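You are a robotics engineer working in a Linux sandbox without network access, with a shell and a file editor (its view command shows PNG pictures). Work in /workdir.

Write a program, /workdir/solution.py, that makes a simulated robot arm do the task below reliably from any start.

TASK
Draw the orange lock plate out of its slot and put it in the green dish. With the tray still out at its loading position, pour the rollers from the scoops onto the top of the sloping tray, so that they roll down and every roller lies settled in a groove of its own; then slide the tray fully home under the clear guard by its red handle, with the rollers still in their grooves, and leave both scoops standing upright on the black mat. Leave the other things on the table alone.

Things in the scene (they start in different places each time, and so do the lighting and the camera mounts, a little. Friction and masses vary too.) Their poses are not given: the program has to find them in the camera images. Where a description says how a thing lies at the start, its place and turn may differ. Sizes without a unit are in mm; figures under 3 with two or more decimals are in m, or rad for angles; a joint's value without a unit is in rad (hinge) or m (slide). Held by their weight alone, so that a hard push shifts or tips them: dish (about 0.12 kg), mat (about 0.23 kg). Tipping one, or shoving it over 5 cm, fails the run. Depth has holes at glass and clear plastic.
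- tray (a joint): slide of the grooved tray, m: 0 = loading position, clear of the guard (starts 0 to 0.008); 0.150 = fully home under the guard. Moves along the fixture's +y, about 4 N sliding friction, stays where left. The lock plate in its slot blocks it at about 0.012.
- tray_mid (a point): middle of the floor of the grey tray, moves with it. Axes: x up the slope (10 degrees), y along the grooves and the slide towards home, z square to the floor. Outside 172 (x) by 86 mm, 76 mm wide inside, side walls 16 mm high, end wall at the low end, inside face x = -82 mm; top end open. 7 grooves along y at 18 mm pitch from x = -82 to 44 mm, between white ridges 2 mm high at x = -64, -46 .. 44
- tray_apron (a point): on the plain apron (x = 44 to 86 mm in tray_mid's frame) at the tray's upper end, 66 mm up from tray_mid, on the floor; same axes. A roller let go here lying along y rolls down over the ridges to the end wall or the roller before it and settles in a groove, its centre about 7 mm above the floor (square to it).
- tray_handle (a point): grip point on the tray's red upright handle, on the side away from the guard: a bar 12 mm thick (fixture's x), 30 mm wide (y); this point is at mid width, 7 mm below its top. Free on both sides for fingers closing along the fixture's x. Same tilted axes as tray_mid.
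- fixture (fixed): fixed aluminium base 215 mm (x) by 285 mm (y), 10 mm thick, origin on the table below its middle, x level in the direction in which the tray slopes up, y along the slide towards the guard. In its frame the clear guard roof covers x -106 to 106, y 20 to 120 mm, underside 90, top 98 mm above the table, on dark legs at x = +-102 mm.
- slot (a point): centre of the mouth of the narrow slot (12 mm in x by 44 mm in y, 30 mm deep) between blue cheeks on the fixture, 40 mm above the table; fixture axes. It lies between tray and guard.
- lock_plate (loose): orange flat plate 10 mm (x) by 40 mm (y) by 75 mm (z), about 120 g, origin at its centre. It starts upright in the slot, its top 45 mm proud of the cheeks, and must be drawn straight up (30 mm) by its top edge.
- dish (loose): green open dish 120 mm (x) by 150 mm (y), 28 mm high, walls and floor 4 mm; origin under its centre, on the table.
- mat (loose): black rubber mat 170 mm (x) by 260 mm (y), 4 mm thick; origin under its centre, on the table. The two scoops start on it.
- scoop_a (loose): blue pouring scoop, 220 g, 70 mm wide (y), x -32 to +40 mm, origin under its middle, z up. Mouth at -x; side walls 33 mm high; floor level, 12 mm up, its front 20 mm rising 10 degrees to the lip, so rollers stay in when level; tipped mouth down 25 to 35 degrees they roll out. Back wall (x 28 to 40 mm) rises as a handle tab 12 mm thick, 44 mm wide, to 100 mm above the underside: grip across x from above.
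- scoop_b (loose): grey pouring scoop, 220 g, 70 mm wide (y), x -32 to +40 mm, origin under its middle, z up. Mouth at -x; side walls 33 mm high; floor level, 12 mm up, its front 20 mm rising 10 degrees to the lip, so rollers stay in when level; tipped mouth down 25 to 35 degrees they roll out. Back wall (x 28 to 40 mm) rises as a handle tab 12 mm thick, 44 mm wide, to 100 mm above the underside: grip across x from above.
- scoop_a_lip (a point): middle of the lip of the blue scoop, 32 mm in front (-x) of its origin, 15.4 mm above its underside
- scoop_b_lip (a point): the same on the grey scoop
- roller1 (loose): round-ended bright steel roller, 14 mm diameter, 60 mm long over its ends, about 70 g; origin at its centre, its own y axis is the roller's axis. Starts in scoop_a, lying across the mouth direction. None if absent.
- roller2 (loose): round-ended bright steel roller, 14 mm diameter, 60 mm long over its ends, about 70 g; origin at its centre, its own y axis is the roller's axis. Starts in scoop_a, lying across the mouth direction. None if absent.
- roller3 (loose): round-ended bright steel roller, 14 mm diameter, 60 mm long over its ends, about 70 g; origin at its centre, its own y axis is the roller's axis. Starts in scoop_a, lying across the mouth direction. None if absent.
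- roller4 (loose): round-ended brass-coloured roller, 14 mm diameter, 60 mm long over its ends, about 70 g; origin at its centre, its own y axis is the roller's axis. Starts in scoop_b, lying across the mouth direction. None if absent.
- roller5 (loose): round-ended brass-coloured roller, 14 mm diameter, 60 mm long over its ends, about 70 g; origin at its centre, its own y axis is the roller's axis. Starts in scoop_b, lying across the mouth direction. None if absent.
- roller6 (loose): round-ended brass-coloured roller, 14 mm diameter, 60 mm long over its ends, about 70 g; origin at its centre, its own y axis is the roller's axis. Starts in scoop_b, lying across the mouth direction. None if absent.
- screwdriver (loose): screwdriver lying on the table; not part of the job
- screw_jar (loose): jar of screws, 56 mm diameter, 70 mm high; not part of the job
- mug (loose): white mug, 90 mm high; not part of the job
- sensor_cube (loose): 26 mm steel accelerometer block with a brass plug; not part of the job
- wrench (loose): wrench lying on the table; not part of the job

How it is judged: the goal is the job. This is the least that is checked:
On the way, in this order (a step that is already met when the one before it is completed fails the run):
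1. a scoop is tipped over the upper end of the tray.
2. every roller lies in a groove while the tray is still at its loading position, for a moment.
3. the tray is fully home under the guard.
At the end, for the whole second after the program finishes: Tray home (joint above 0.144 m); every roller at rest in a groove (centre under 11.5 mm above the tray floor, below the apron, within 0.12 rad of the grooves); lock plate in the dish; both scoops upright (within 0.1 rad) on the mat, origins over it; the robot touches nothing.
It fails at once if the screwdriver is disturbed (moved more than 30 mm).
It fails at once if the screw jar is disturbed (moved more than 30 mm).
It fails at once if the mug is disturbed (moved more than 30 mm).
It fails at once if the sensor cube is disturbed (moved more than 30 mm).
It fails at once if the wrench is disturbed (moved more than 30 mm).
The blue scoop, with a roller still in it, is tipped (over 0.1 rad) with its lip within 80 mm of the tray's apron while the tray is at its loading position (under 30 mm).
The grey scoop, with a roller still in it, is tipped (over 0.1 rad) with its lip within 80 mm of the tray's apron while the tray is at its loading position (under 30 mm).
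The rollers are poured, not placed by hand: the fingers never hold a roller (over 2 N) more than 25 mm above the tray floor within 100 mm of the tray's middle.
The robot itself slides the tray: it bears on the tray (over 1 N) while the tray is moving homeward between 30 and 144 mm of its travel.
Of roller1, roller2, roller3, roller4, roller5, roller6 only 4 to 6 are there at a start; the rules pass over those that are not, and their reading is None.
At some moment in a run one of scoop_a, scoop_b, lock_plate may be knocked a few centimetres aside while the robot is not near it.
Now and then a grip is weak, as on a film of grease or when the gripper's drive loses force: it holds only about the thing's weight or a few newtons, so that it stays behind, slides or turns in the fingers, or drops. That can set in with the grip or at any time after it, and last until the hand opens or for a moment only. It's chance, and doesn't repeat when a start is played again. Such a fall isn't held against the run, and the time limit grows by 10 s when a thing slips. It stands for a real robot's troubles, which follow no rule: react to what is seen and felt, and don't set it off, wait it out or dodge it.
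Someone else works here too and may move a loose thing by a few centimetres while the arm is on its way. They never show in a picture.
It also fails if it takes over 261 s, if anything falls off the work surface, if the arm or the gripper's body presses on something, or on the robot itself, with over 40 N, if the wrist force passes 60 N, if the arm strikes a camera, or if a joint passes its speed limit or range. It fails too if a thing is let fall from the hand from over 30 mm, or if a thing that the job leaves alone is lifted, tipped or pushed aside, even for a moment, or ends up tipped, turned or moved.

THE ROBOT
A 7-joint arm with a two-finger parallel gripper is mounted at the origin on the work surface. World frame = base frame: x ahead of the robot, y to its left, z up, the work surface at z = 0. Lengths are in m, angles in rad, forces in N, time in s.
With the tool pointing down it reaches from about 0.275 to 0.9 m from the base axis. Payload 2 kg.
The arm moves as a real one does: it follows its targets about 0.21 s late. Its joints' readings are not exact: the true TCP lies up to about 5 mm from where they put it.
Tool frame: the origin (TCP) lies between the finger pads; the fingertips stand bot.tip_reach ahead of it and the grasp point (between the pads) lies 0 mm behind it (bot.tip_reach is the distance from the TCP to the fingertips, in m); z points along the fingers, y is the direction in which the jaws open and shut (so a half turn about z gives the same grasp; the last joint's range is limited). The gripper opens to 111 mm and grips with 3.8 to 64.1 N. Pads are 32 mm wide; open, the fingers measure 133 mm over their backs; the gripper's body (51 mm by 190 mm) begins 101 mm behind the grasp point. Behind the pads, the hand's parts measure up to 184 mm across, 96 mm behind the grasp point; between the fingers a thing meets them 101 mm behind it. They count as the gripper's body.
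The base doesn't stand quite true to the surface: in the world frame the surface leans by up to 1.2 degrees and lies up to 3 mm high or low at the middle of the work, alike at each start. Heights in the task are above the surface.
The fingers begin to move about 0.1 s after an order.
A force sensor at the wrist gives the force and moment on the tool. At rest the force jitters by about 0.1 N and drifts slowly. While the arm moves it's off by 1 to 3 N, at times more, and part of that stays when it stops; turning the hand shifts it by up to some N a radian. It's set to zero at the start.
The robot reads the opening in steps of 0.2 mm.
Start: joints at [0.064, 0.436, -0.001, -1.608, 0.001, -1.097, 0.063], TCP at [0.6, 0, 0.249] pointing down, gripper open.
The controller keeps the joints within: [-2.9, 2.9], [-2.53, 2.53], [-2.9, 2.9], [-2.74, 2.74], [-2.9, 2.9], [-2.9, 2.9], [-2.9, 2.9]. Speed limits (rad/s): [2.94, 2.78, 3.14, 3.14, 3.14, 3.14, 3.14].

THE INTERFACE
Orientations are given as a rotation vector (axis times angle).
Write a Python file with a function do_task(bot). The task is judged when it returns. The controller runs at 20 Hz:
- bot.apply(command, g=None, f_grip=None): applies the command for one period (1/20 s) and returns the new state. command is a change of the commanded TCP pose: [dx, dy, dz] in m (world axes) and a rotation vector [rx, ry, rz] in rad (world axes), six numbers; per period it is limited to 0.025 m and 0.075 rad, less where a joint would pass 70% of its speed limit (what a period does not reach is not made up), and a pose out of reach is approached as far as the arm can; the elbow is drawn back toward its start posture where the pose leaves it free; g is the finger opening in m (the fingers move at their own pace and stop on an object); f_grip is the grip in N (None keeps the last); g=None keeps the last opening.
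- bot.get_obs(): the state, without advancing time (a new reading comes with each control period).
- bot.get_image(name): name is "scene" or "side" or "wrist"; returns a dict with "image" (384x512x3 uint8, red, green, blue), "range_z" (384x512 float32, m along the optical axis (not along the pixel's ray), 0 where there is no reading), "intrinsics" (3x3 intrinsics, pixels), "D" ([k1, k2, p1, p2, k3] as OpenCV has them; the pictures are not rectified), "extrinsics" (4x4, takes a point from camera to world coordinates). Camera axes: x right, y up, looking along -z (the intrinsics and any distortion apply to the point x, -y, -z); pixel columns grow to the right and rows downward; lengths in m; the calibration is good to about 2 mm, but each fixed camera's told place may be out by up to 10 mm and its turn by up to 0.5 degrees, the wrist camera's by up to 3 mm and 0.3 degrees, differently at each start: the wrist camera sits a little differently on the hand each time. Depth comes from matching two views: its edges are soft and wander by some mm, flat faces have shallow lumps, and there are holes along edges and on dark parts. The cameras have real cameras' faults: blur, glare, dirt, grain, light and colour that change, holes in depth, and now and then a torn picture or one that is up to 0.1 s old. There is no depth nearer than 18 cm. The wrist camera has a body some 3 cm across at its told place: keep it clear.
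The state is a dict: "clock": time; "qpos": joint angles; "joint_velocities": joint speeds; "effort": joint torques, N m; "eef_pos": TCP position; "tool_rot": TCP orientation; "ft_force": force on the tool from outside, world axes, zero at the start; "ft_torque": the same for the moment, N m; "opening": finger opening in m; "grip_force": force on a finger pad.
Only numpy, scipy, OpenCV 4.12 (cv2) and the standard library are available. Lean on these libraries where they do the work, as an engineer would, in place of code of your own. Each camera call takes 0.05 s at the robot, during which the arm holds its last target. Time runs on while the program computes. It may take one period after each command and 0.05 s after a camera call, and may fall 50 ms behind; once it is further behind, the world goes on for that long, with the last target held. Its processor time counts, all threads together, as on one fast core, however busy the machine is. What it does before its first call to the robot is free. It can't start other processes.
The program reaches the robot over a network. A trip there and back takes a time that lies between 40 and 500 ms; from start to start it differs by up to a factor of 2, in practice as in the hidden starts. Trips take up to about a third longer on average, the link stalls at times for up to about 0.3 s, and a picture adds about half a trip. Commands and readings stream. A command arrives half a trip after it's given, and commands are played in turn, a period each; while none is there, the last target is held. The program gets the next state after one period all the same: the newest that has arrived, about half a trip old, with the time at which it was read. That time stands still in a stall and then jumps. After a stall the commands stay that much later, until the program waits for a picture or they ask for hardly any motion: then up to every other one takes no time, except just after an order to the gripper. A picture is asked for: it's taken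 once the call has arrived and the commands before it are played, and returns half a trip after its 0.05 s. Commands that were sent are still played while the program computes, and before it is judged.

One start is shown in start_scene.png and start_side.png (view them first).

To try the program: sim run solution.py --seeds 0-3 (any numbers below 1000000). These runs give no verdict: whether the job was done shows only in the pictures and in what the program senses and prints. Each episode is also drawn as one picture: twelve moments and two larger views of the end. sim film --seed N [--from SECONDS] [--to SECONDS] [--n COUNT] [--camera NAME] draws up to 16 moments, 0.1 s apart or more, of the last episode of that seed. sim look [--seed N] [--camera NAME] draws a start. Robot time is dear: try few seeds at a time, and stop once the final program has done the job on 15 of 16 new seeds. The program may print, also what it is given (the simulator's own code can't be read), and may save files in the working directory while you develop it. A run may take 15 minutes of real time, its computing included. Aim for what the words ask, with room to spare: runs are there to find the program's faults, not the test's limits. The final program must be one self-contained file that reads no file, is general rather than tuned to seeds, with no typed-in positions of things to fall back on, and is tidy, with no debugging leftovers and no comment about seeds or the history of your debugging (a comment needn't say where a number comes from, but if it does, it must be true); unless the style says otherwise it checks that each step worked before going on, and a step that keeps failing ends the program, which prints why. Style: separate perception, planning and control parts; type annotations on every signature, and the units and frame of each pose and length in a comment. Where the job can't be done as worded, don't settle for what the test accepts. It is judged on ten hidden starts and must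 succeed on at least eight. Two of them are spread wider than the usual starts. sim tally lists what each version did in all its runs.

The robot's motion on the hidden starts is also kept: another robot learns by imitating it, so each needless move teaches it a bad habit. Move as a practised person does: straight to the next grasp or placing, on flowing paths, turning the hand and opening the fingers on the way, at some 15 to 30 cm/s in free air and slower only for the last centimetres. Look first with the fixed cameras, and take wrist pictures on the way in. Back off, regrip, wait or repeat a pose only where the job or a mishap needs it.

View /workdir/start_scene.png

View /workdir/start_side.png

```bash
cd /workdir; ls -la; sim --help; sim run --help; sim look --help; sim film --help; nproc; python3 -c "import matplotlib" ; python3 --version
```

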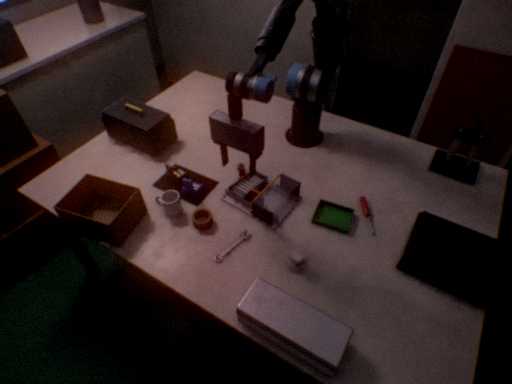

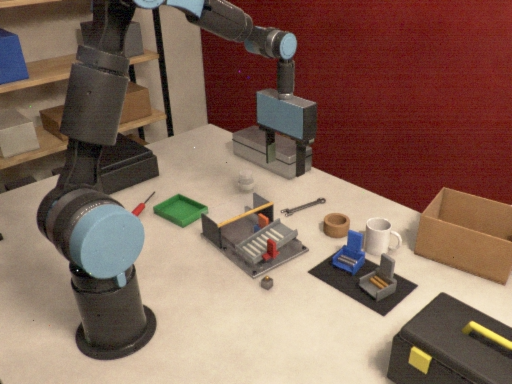

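```text
total 588
drwxr-xr-x  3 agent agent   4096 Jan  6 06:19 .
drwxr-xr-x 23 root  root    4096 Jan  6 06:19 ..
drwxr-xr-x  2 agent agent   4096 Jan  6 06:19 pics
-rw-r--r--  1 agent agent 259456 Jan  1  1970 start_scene.png
-rw-r--r--  1 agent agent 326349 Jan  1  1970 start_side.png
usage: sim [-h] {run,look,film,tally} ...

positional arguments:
  {run,look,film,tally}

options:
  -h, --help            show this help message and exit
usage: sim run [-h] [--seeds SEEDS] [--film] program

positional arguments:
  program

options:
  -h, --help     show this help message and exit
  --seeds SEEDS
  --film
usage: sim look [-h] [--seed SEED] [--camera CAMERA]

options:
  -h, --help       show this help message and exit
  --seed SEED
  --camera CAMERA
usage: sim film [-h] [--seed SEED] [--from START] [--to STOP] [--n N]
                [--camera CAMERA]

options:
  -h, --help       show this help message and exit
  --seed SEED
  --from START
  --to STOP
  --n N
  --camera CAMERA
4
Python 3.13.15
Traceback (most recent call last):
  File "<string>", line 1, in <module>
    import matplotlib
ModuleNotFoundError: No module named 'matplotlib'
```

```bash
cd /workdir; ls pics; for s in 1 2; do sim look --seed $s; done; sim look --seed 1 --camera wrist; ls pics; sim tally
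```

```text
picture: /workdir/pics/look_1.png
picture: /workdir/pics/look_2.png
picture: /workdir/pics/look_3.png
look_1.png
look_2.png
look_3.png
no runs yet
```

View /workdir/pics/look_1.png

View /workdir/pics/look_2.png

View /workdir/pics/look_3.png

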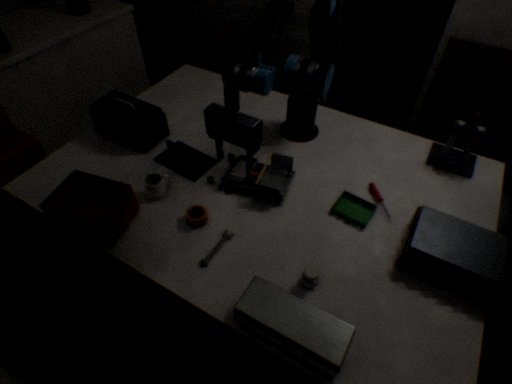

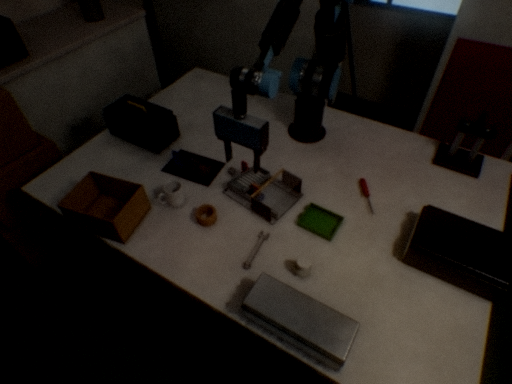

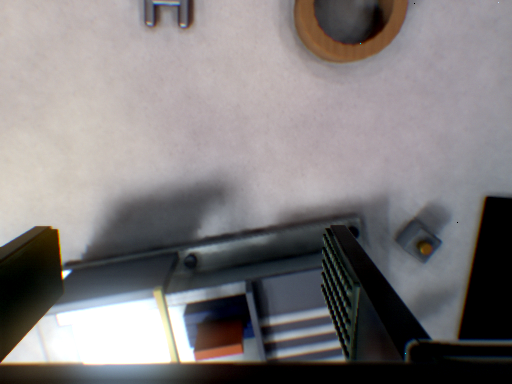

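```bash
cd /workdir; mkdir -p data; cat > probe.py <<'E'
import numpy as np, pickle, time, os
def do_task(bot):
    o=bot.get_obs(); print(o, bot.tip_reach, [a for a in dir(bot) if a[0]!='_'])
    d={}
    for n in ("scene","side","wrist"):
        d[n]=[]
        for k in range(2):
            d[n].append(bot.get_image(n)); print(n,bot.get_obs()['clock'])
        im=d[n][0]; print(im.keys(), im['intrinsics'],im['D'],im['extrinsics'])
    d['obs']=o
    k=len(os.listdir('data'))
    pickle.dump(d,open(f'data/p{k}.pkl','wb'))
E
sim run probe.py --seeds 0-0; ls data
```

```text
seed 0: ran (2.02 s)
  peaks (forces smoothed over 0.04 s; joint_speed as a share of its limit): {'wrist_N': 0.01, 'joint_speed': 0.0}
  printed:
    {'clock': 0.0, 'qpos': array([ 6.44054636e-02,  4.36969007e-01, -1.12997237e-03, -1.60900818e+00,
            7.26688802e-04, -1.09712865e+00,  6.30019911e-02]), 'joint_velocities': array([-0.0022419 , -0.00093399, -0.00195402,  0.00072037,  0.00115099,
            0.00205434,  0.00032885]), 'effort': array([-2.56896194e-01, -3.90056659e+01, -2.09037267e+00,  1.39799222e+01,
           -7.24499897e-01,  2.37874746e-02,  5.34864823e-03]), 'eef_pos': array([5.99529417e-01, 8.83566266e-05, 2.48759144e-01]), 'tool_rot': array([-3.14151939e+00, -7.43621727e-05,  2.38828977e-03]), 'ft_force': array([0., 0., 0.]), 'ft_torque': array([-0.00378815, -0.00245031, -0.00569797]), 'grip_force': 0.0, 'opening': 0.111125} 0.011 ['MotionError', 'apply', 'get_image', 'get_obs', 'tip_reach']
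    scene 0.1
    scene 0.2083
    dict_keys(['image', 'range_z', 'intrinsics', 'D', 'extrinsics']) [[343.84   0.   256.3 ]
     [  0.   343.68 191.82]
     [  0.     0.     1.  ]] [-0.028   0.0185  0.      0.      0.    ] [[-0.5255301  -0.62567079  0.57650168  1.35219448]
     [ 0.85060202 -0.4000669   0.34120766  0.53856965]
     [ 0.01715558  0.66968839  0.74244404  1.12721488]
     [ 0.          0.          0.          1.        ]]
    side 0.35
    side 0.475
    dict_keys(['image', 'range_z', 'intrinsics', 'D', 'extrinsics']) [[486.72         0.         260.40666667]
     [  0.         486.72       207.5       ]
     [  0.           0.           1.        ]] [-0.0055  0.      0.      0.      0.    ] [[ 0.73400421  0.35485945 -0.57906182 -0.32604529]
     [-0.67914314  0.38157356 -0.62702967 -0.91471005]
     [-0.00155273  0.85350828  0.52107696  0.86642924]
     [ 0.          0.          0.          1.        ]]
    wrist 0.5833
    wrist 0.7
    dict_keys(['image', 'range_z', 'intrinsics', 'D', 'extrinsics']) [[484.4    0.   252.38]
     [  0.   484.4  198.46]
     [  0.     0.     1.  ]] [0.0188 0.     0.     0.     0.    ] [[-1.17078128e-04  9.73510790e-01  2.28641045e-01  6.71351288e-01]
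     [-9.99999865e-01 -2.29571030e-04  4.65409713e-04 -2.45993331e-02]
     [ 5.05570738e-04 -2.28640959e-01  9.73510686e-01  4.33870763e-01]
     [ 0.00000000e+00  0.00000000e+00  0.00000000e+00  1.00000000e+00]]
1 run
p0.pkl
```

```bash
cd /workdir; cat > vz.py <<'E'
import numpy as np, cv2, pickle
def cloud(im):
    K=im['intrinsics'];D=np.array(im['D'],float);z=im['range_z']
    v,u=np.mgrid[:384,:512]
    n=cv2.undistortPoints(np.stack([u,v],-1).reshape(-1,1,2).astype(np.float64),K,D).reshape(384,512,2)
    P=np.stack([n[...,0]*z,-n[...,1]*z,-z],-1)
    T=im['extrinsics']
    return P@T[:3,:3].T+T[:3,3], z>0
def gain(img):
    g=img.astype(np.float32); return np.clip(g*200/np.percentile(g,90),0,255).astype(np.uint8)
def hmap(im,lo=-0.02,hi=0.12):
    P,ok=cloud(im)
    h=cv2.applyColorMap(np.clip((P[...,2]-lo)/(hi-lo)*255,0,255).astype(np.uint8),cv2.COLORMAP_TURBO); h[~ok]=0
    return h
def pair(im,s=2):
    return cv2.resize(np.hstack([gain(im['image'])[...,::-1],hmap(im)]),None,fx=s,fy=s,interpolation=cv2.INTER_CUBIC)
E
python3 -c "
from vz import *
d=pickle.load(open('data/p0.pkl','rb'))
cv2.imwrite('pics/a.png',np.vstack([pair(d[n][0],1.9) for n in ('scene','side')]))
cv2.imwrite('pics/b.png',pair(d['wrist'][0],1.5))
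"
```

View /workdir/pics/a.png

View /workdir/pics/b.png

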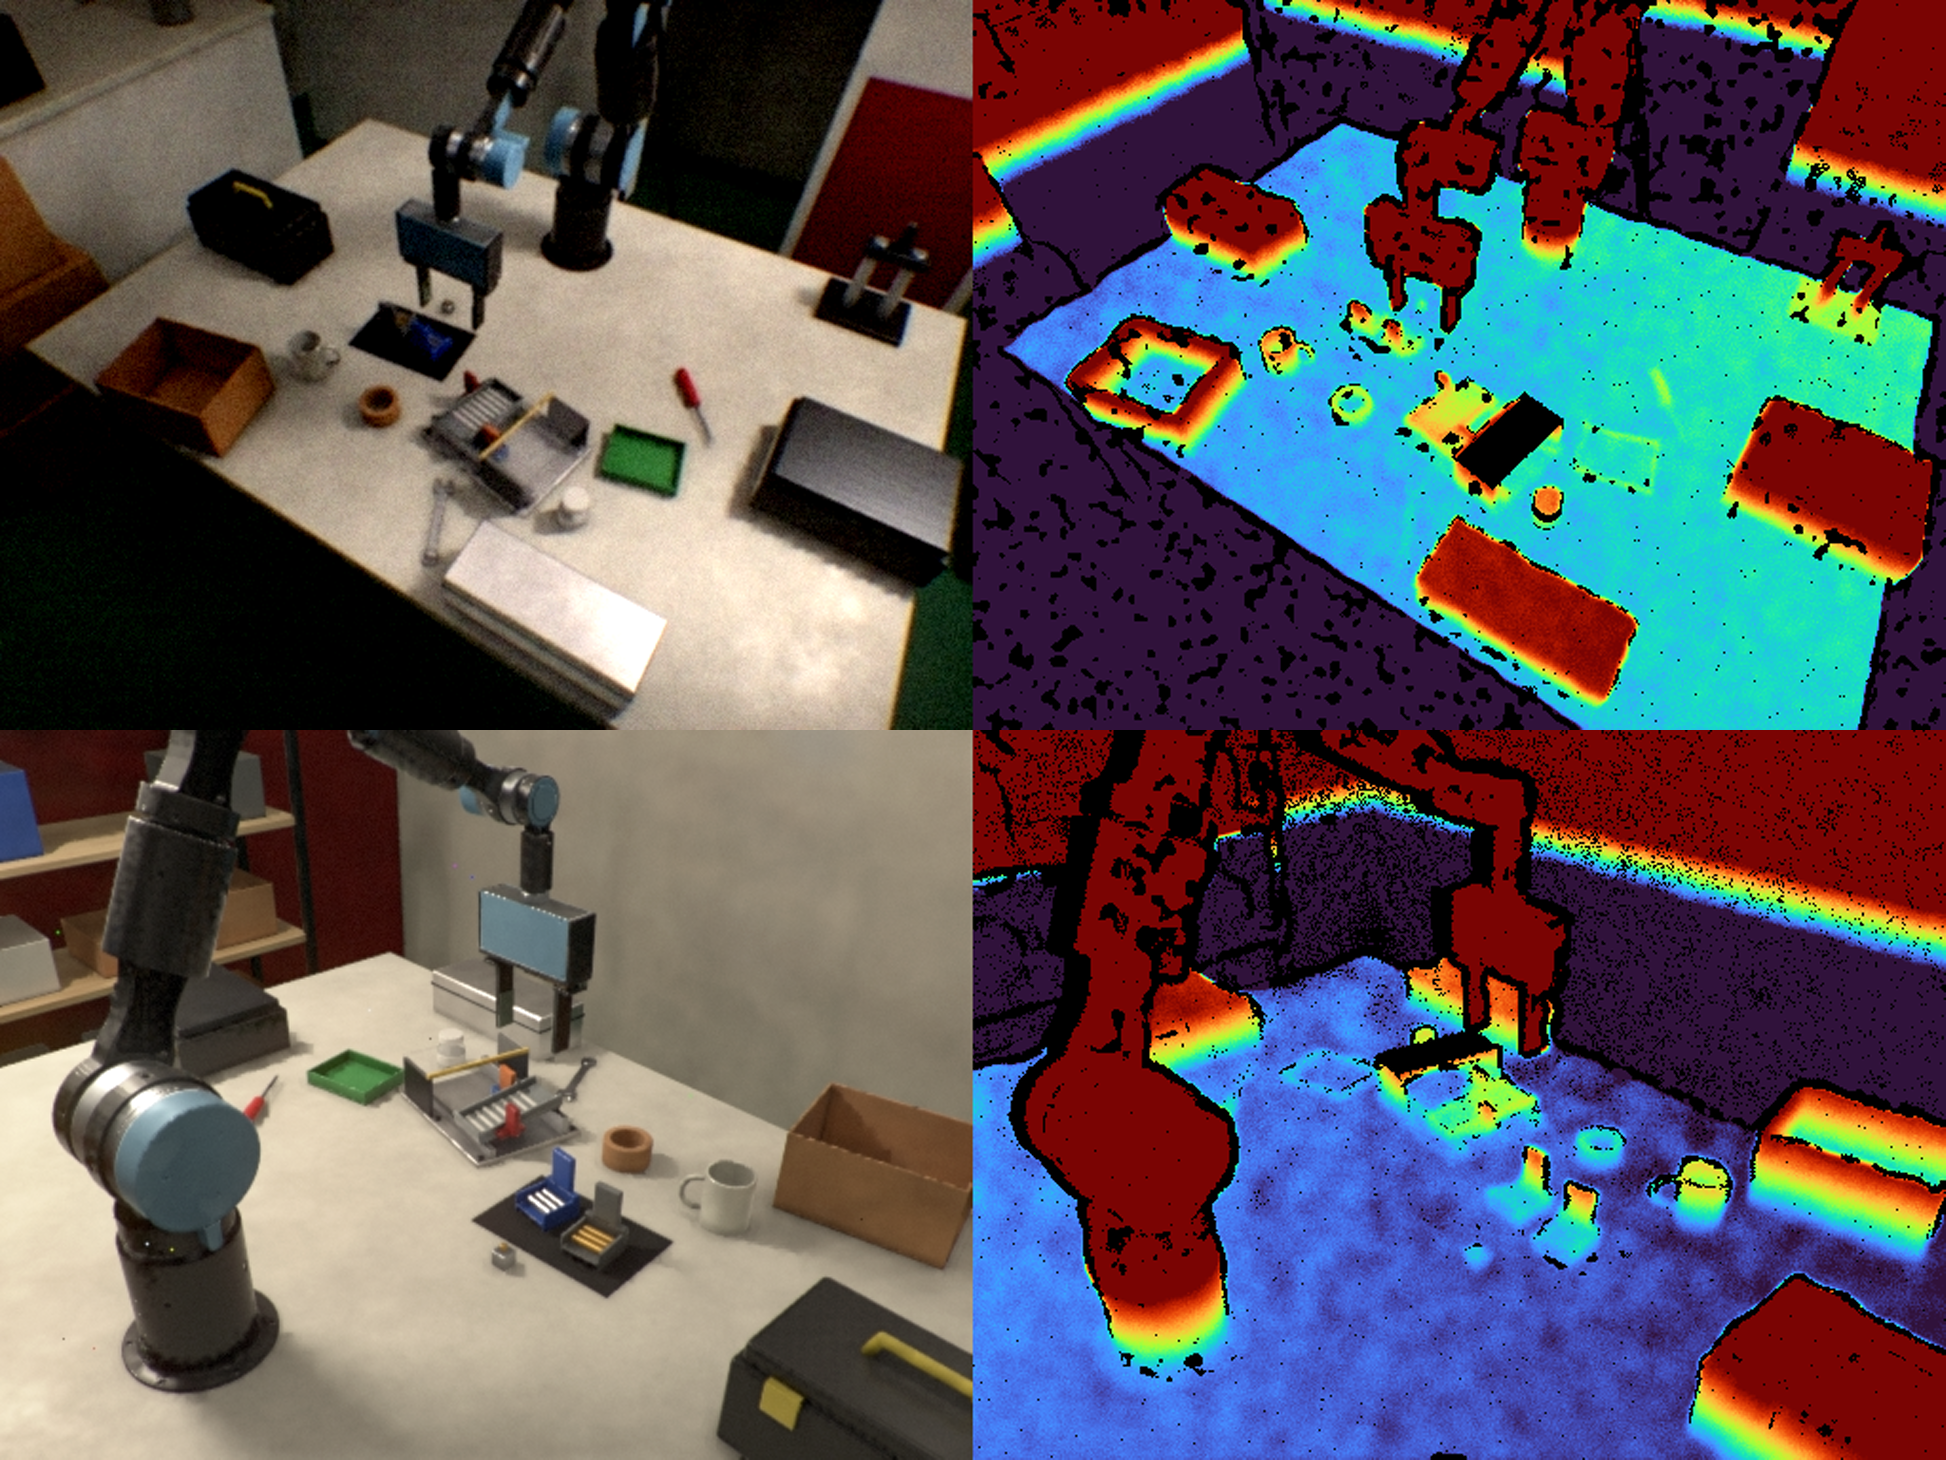

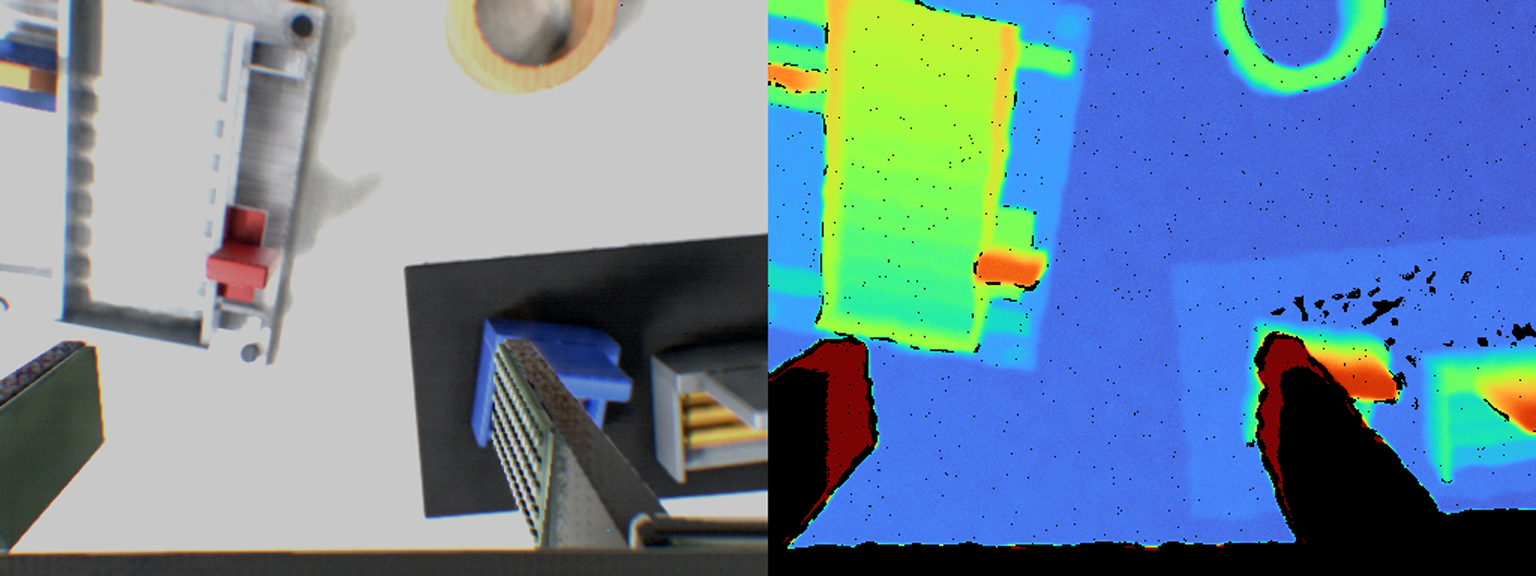

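```bash
cd /workdir; rm pics/look*; for s in 1 2 3 4 5 6 7 8 9 10 11 12; do sim look --seed $s --camera side; done; python3 -c "
import cv2,numpy as np,glob,os
f=sorted(glob.glob('pics/look_*'),key=os.path.getmtime)
im=[cv2.imread(x) for x in f];print(im[0].shape)
im=[cv2.resize(i[110:350,110:470],None,fx=1.4,fy=1.4) for i in im]
cv2.imwrite('pics/a.png',np.vstack([np.hstack(im[i*3:i*3+3]) for i in range(4)]))"
```

View /workdir/pics/a.png

```text
picture: /workdir/pics/look_4.png
picture: /workdir/pics/look_5.png
picture: /workdir/pics/look_6.png
picture: /workdir/pics/look_7.png
picture: /workdir/pics/look_8.png
picture: /workdir/pics/look_9.png
picture: /workdir/pics/look_10.png
picture: /workdir/pics/look_11.png
picture: /workdir/pics/look_12.png
picture: /workdir/pics/look_13.png
picture: /workdir/pics/look_14.png
picture: /workdir/pics/look_15.png
(384, 512, 3)
```

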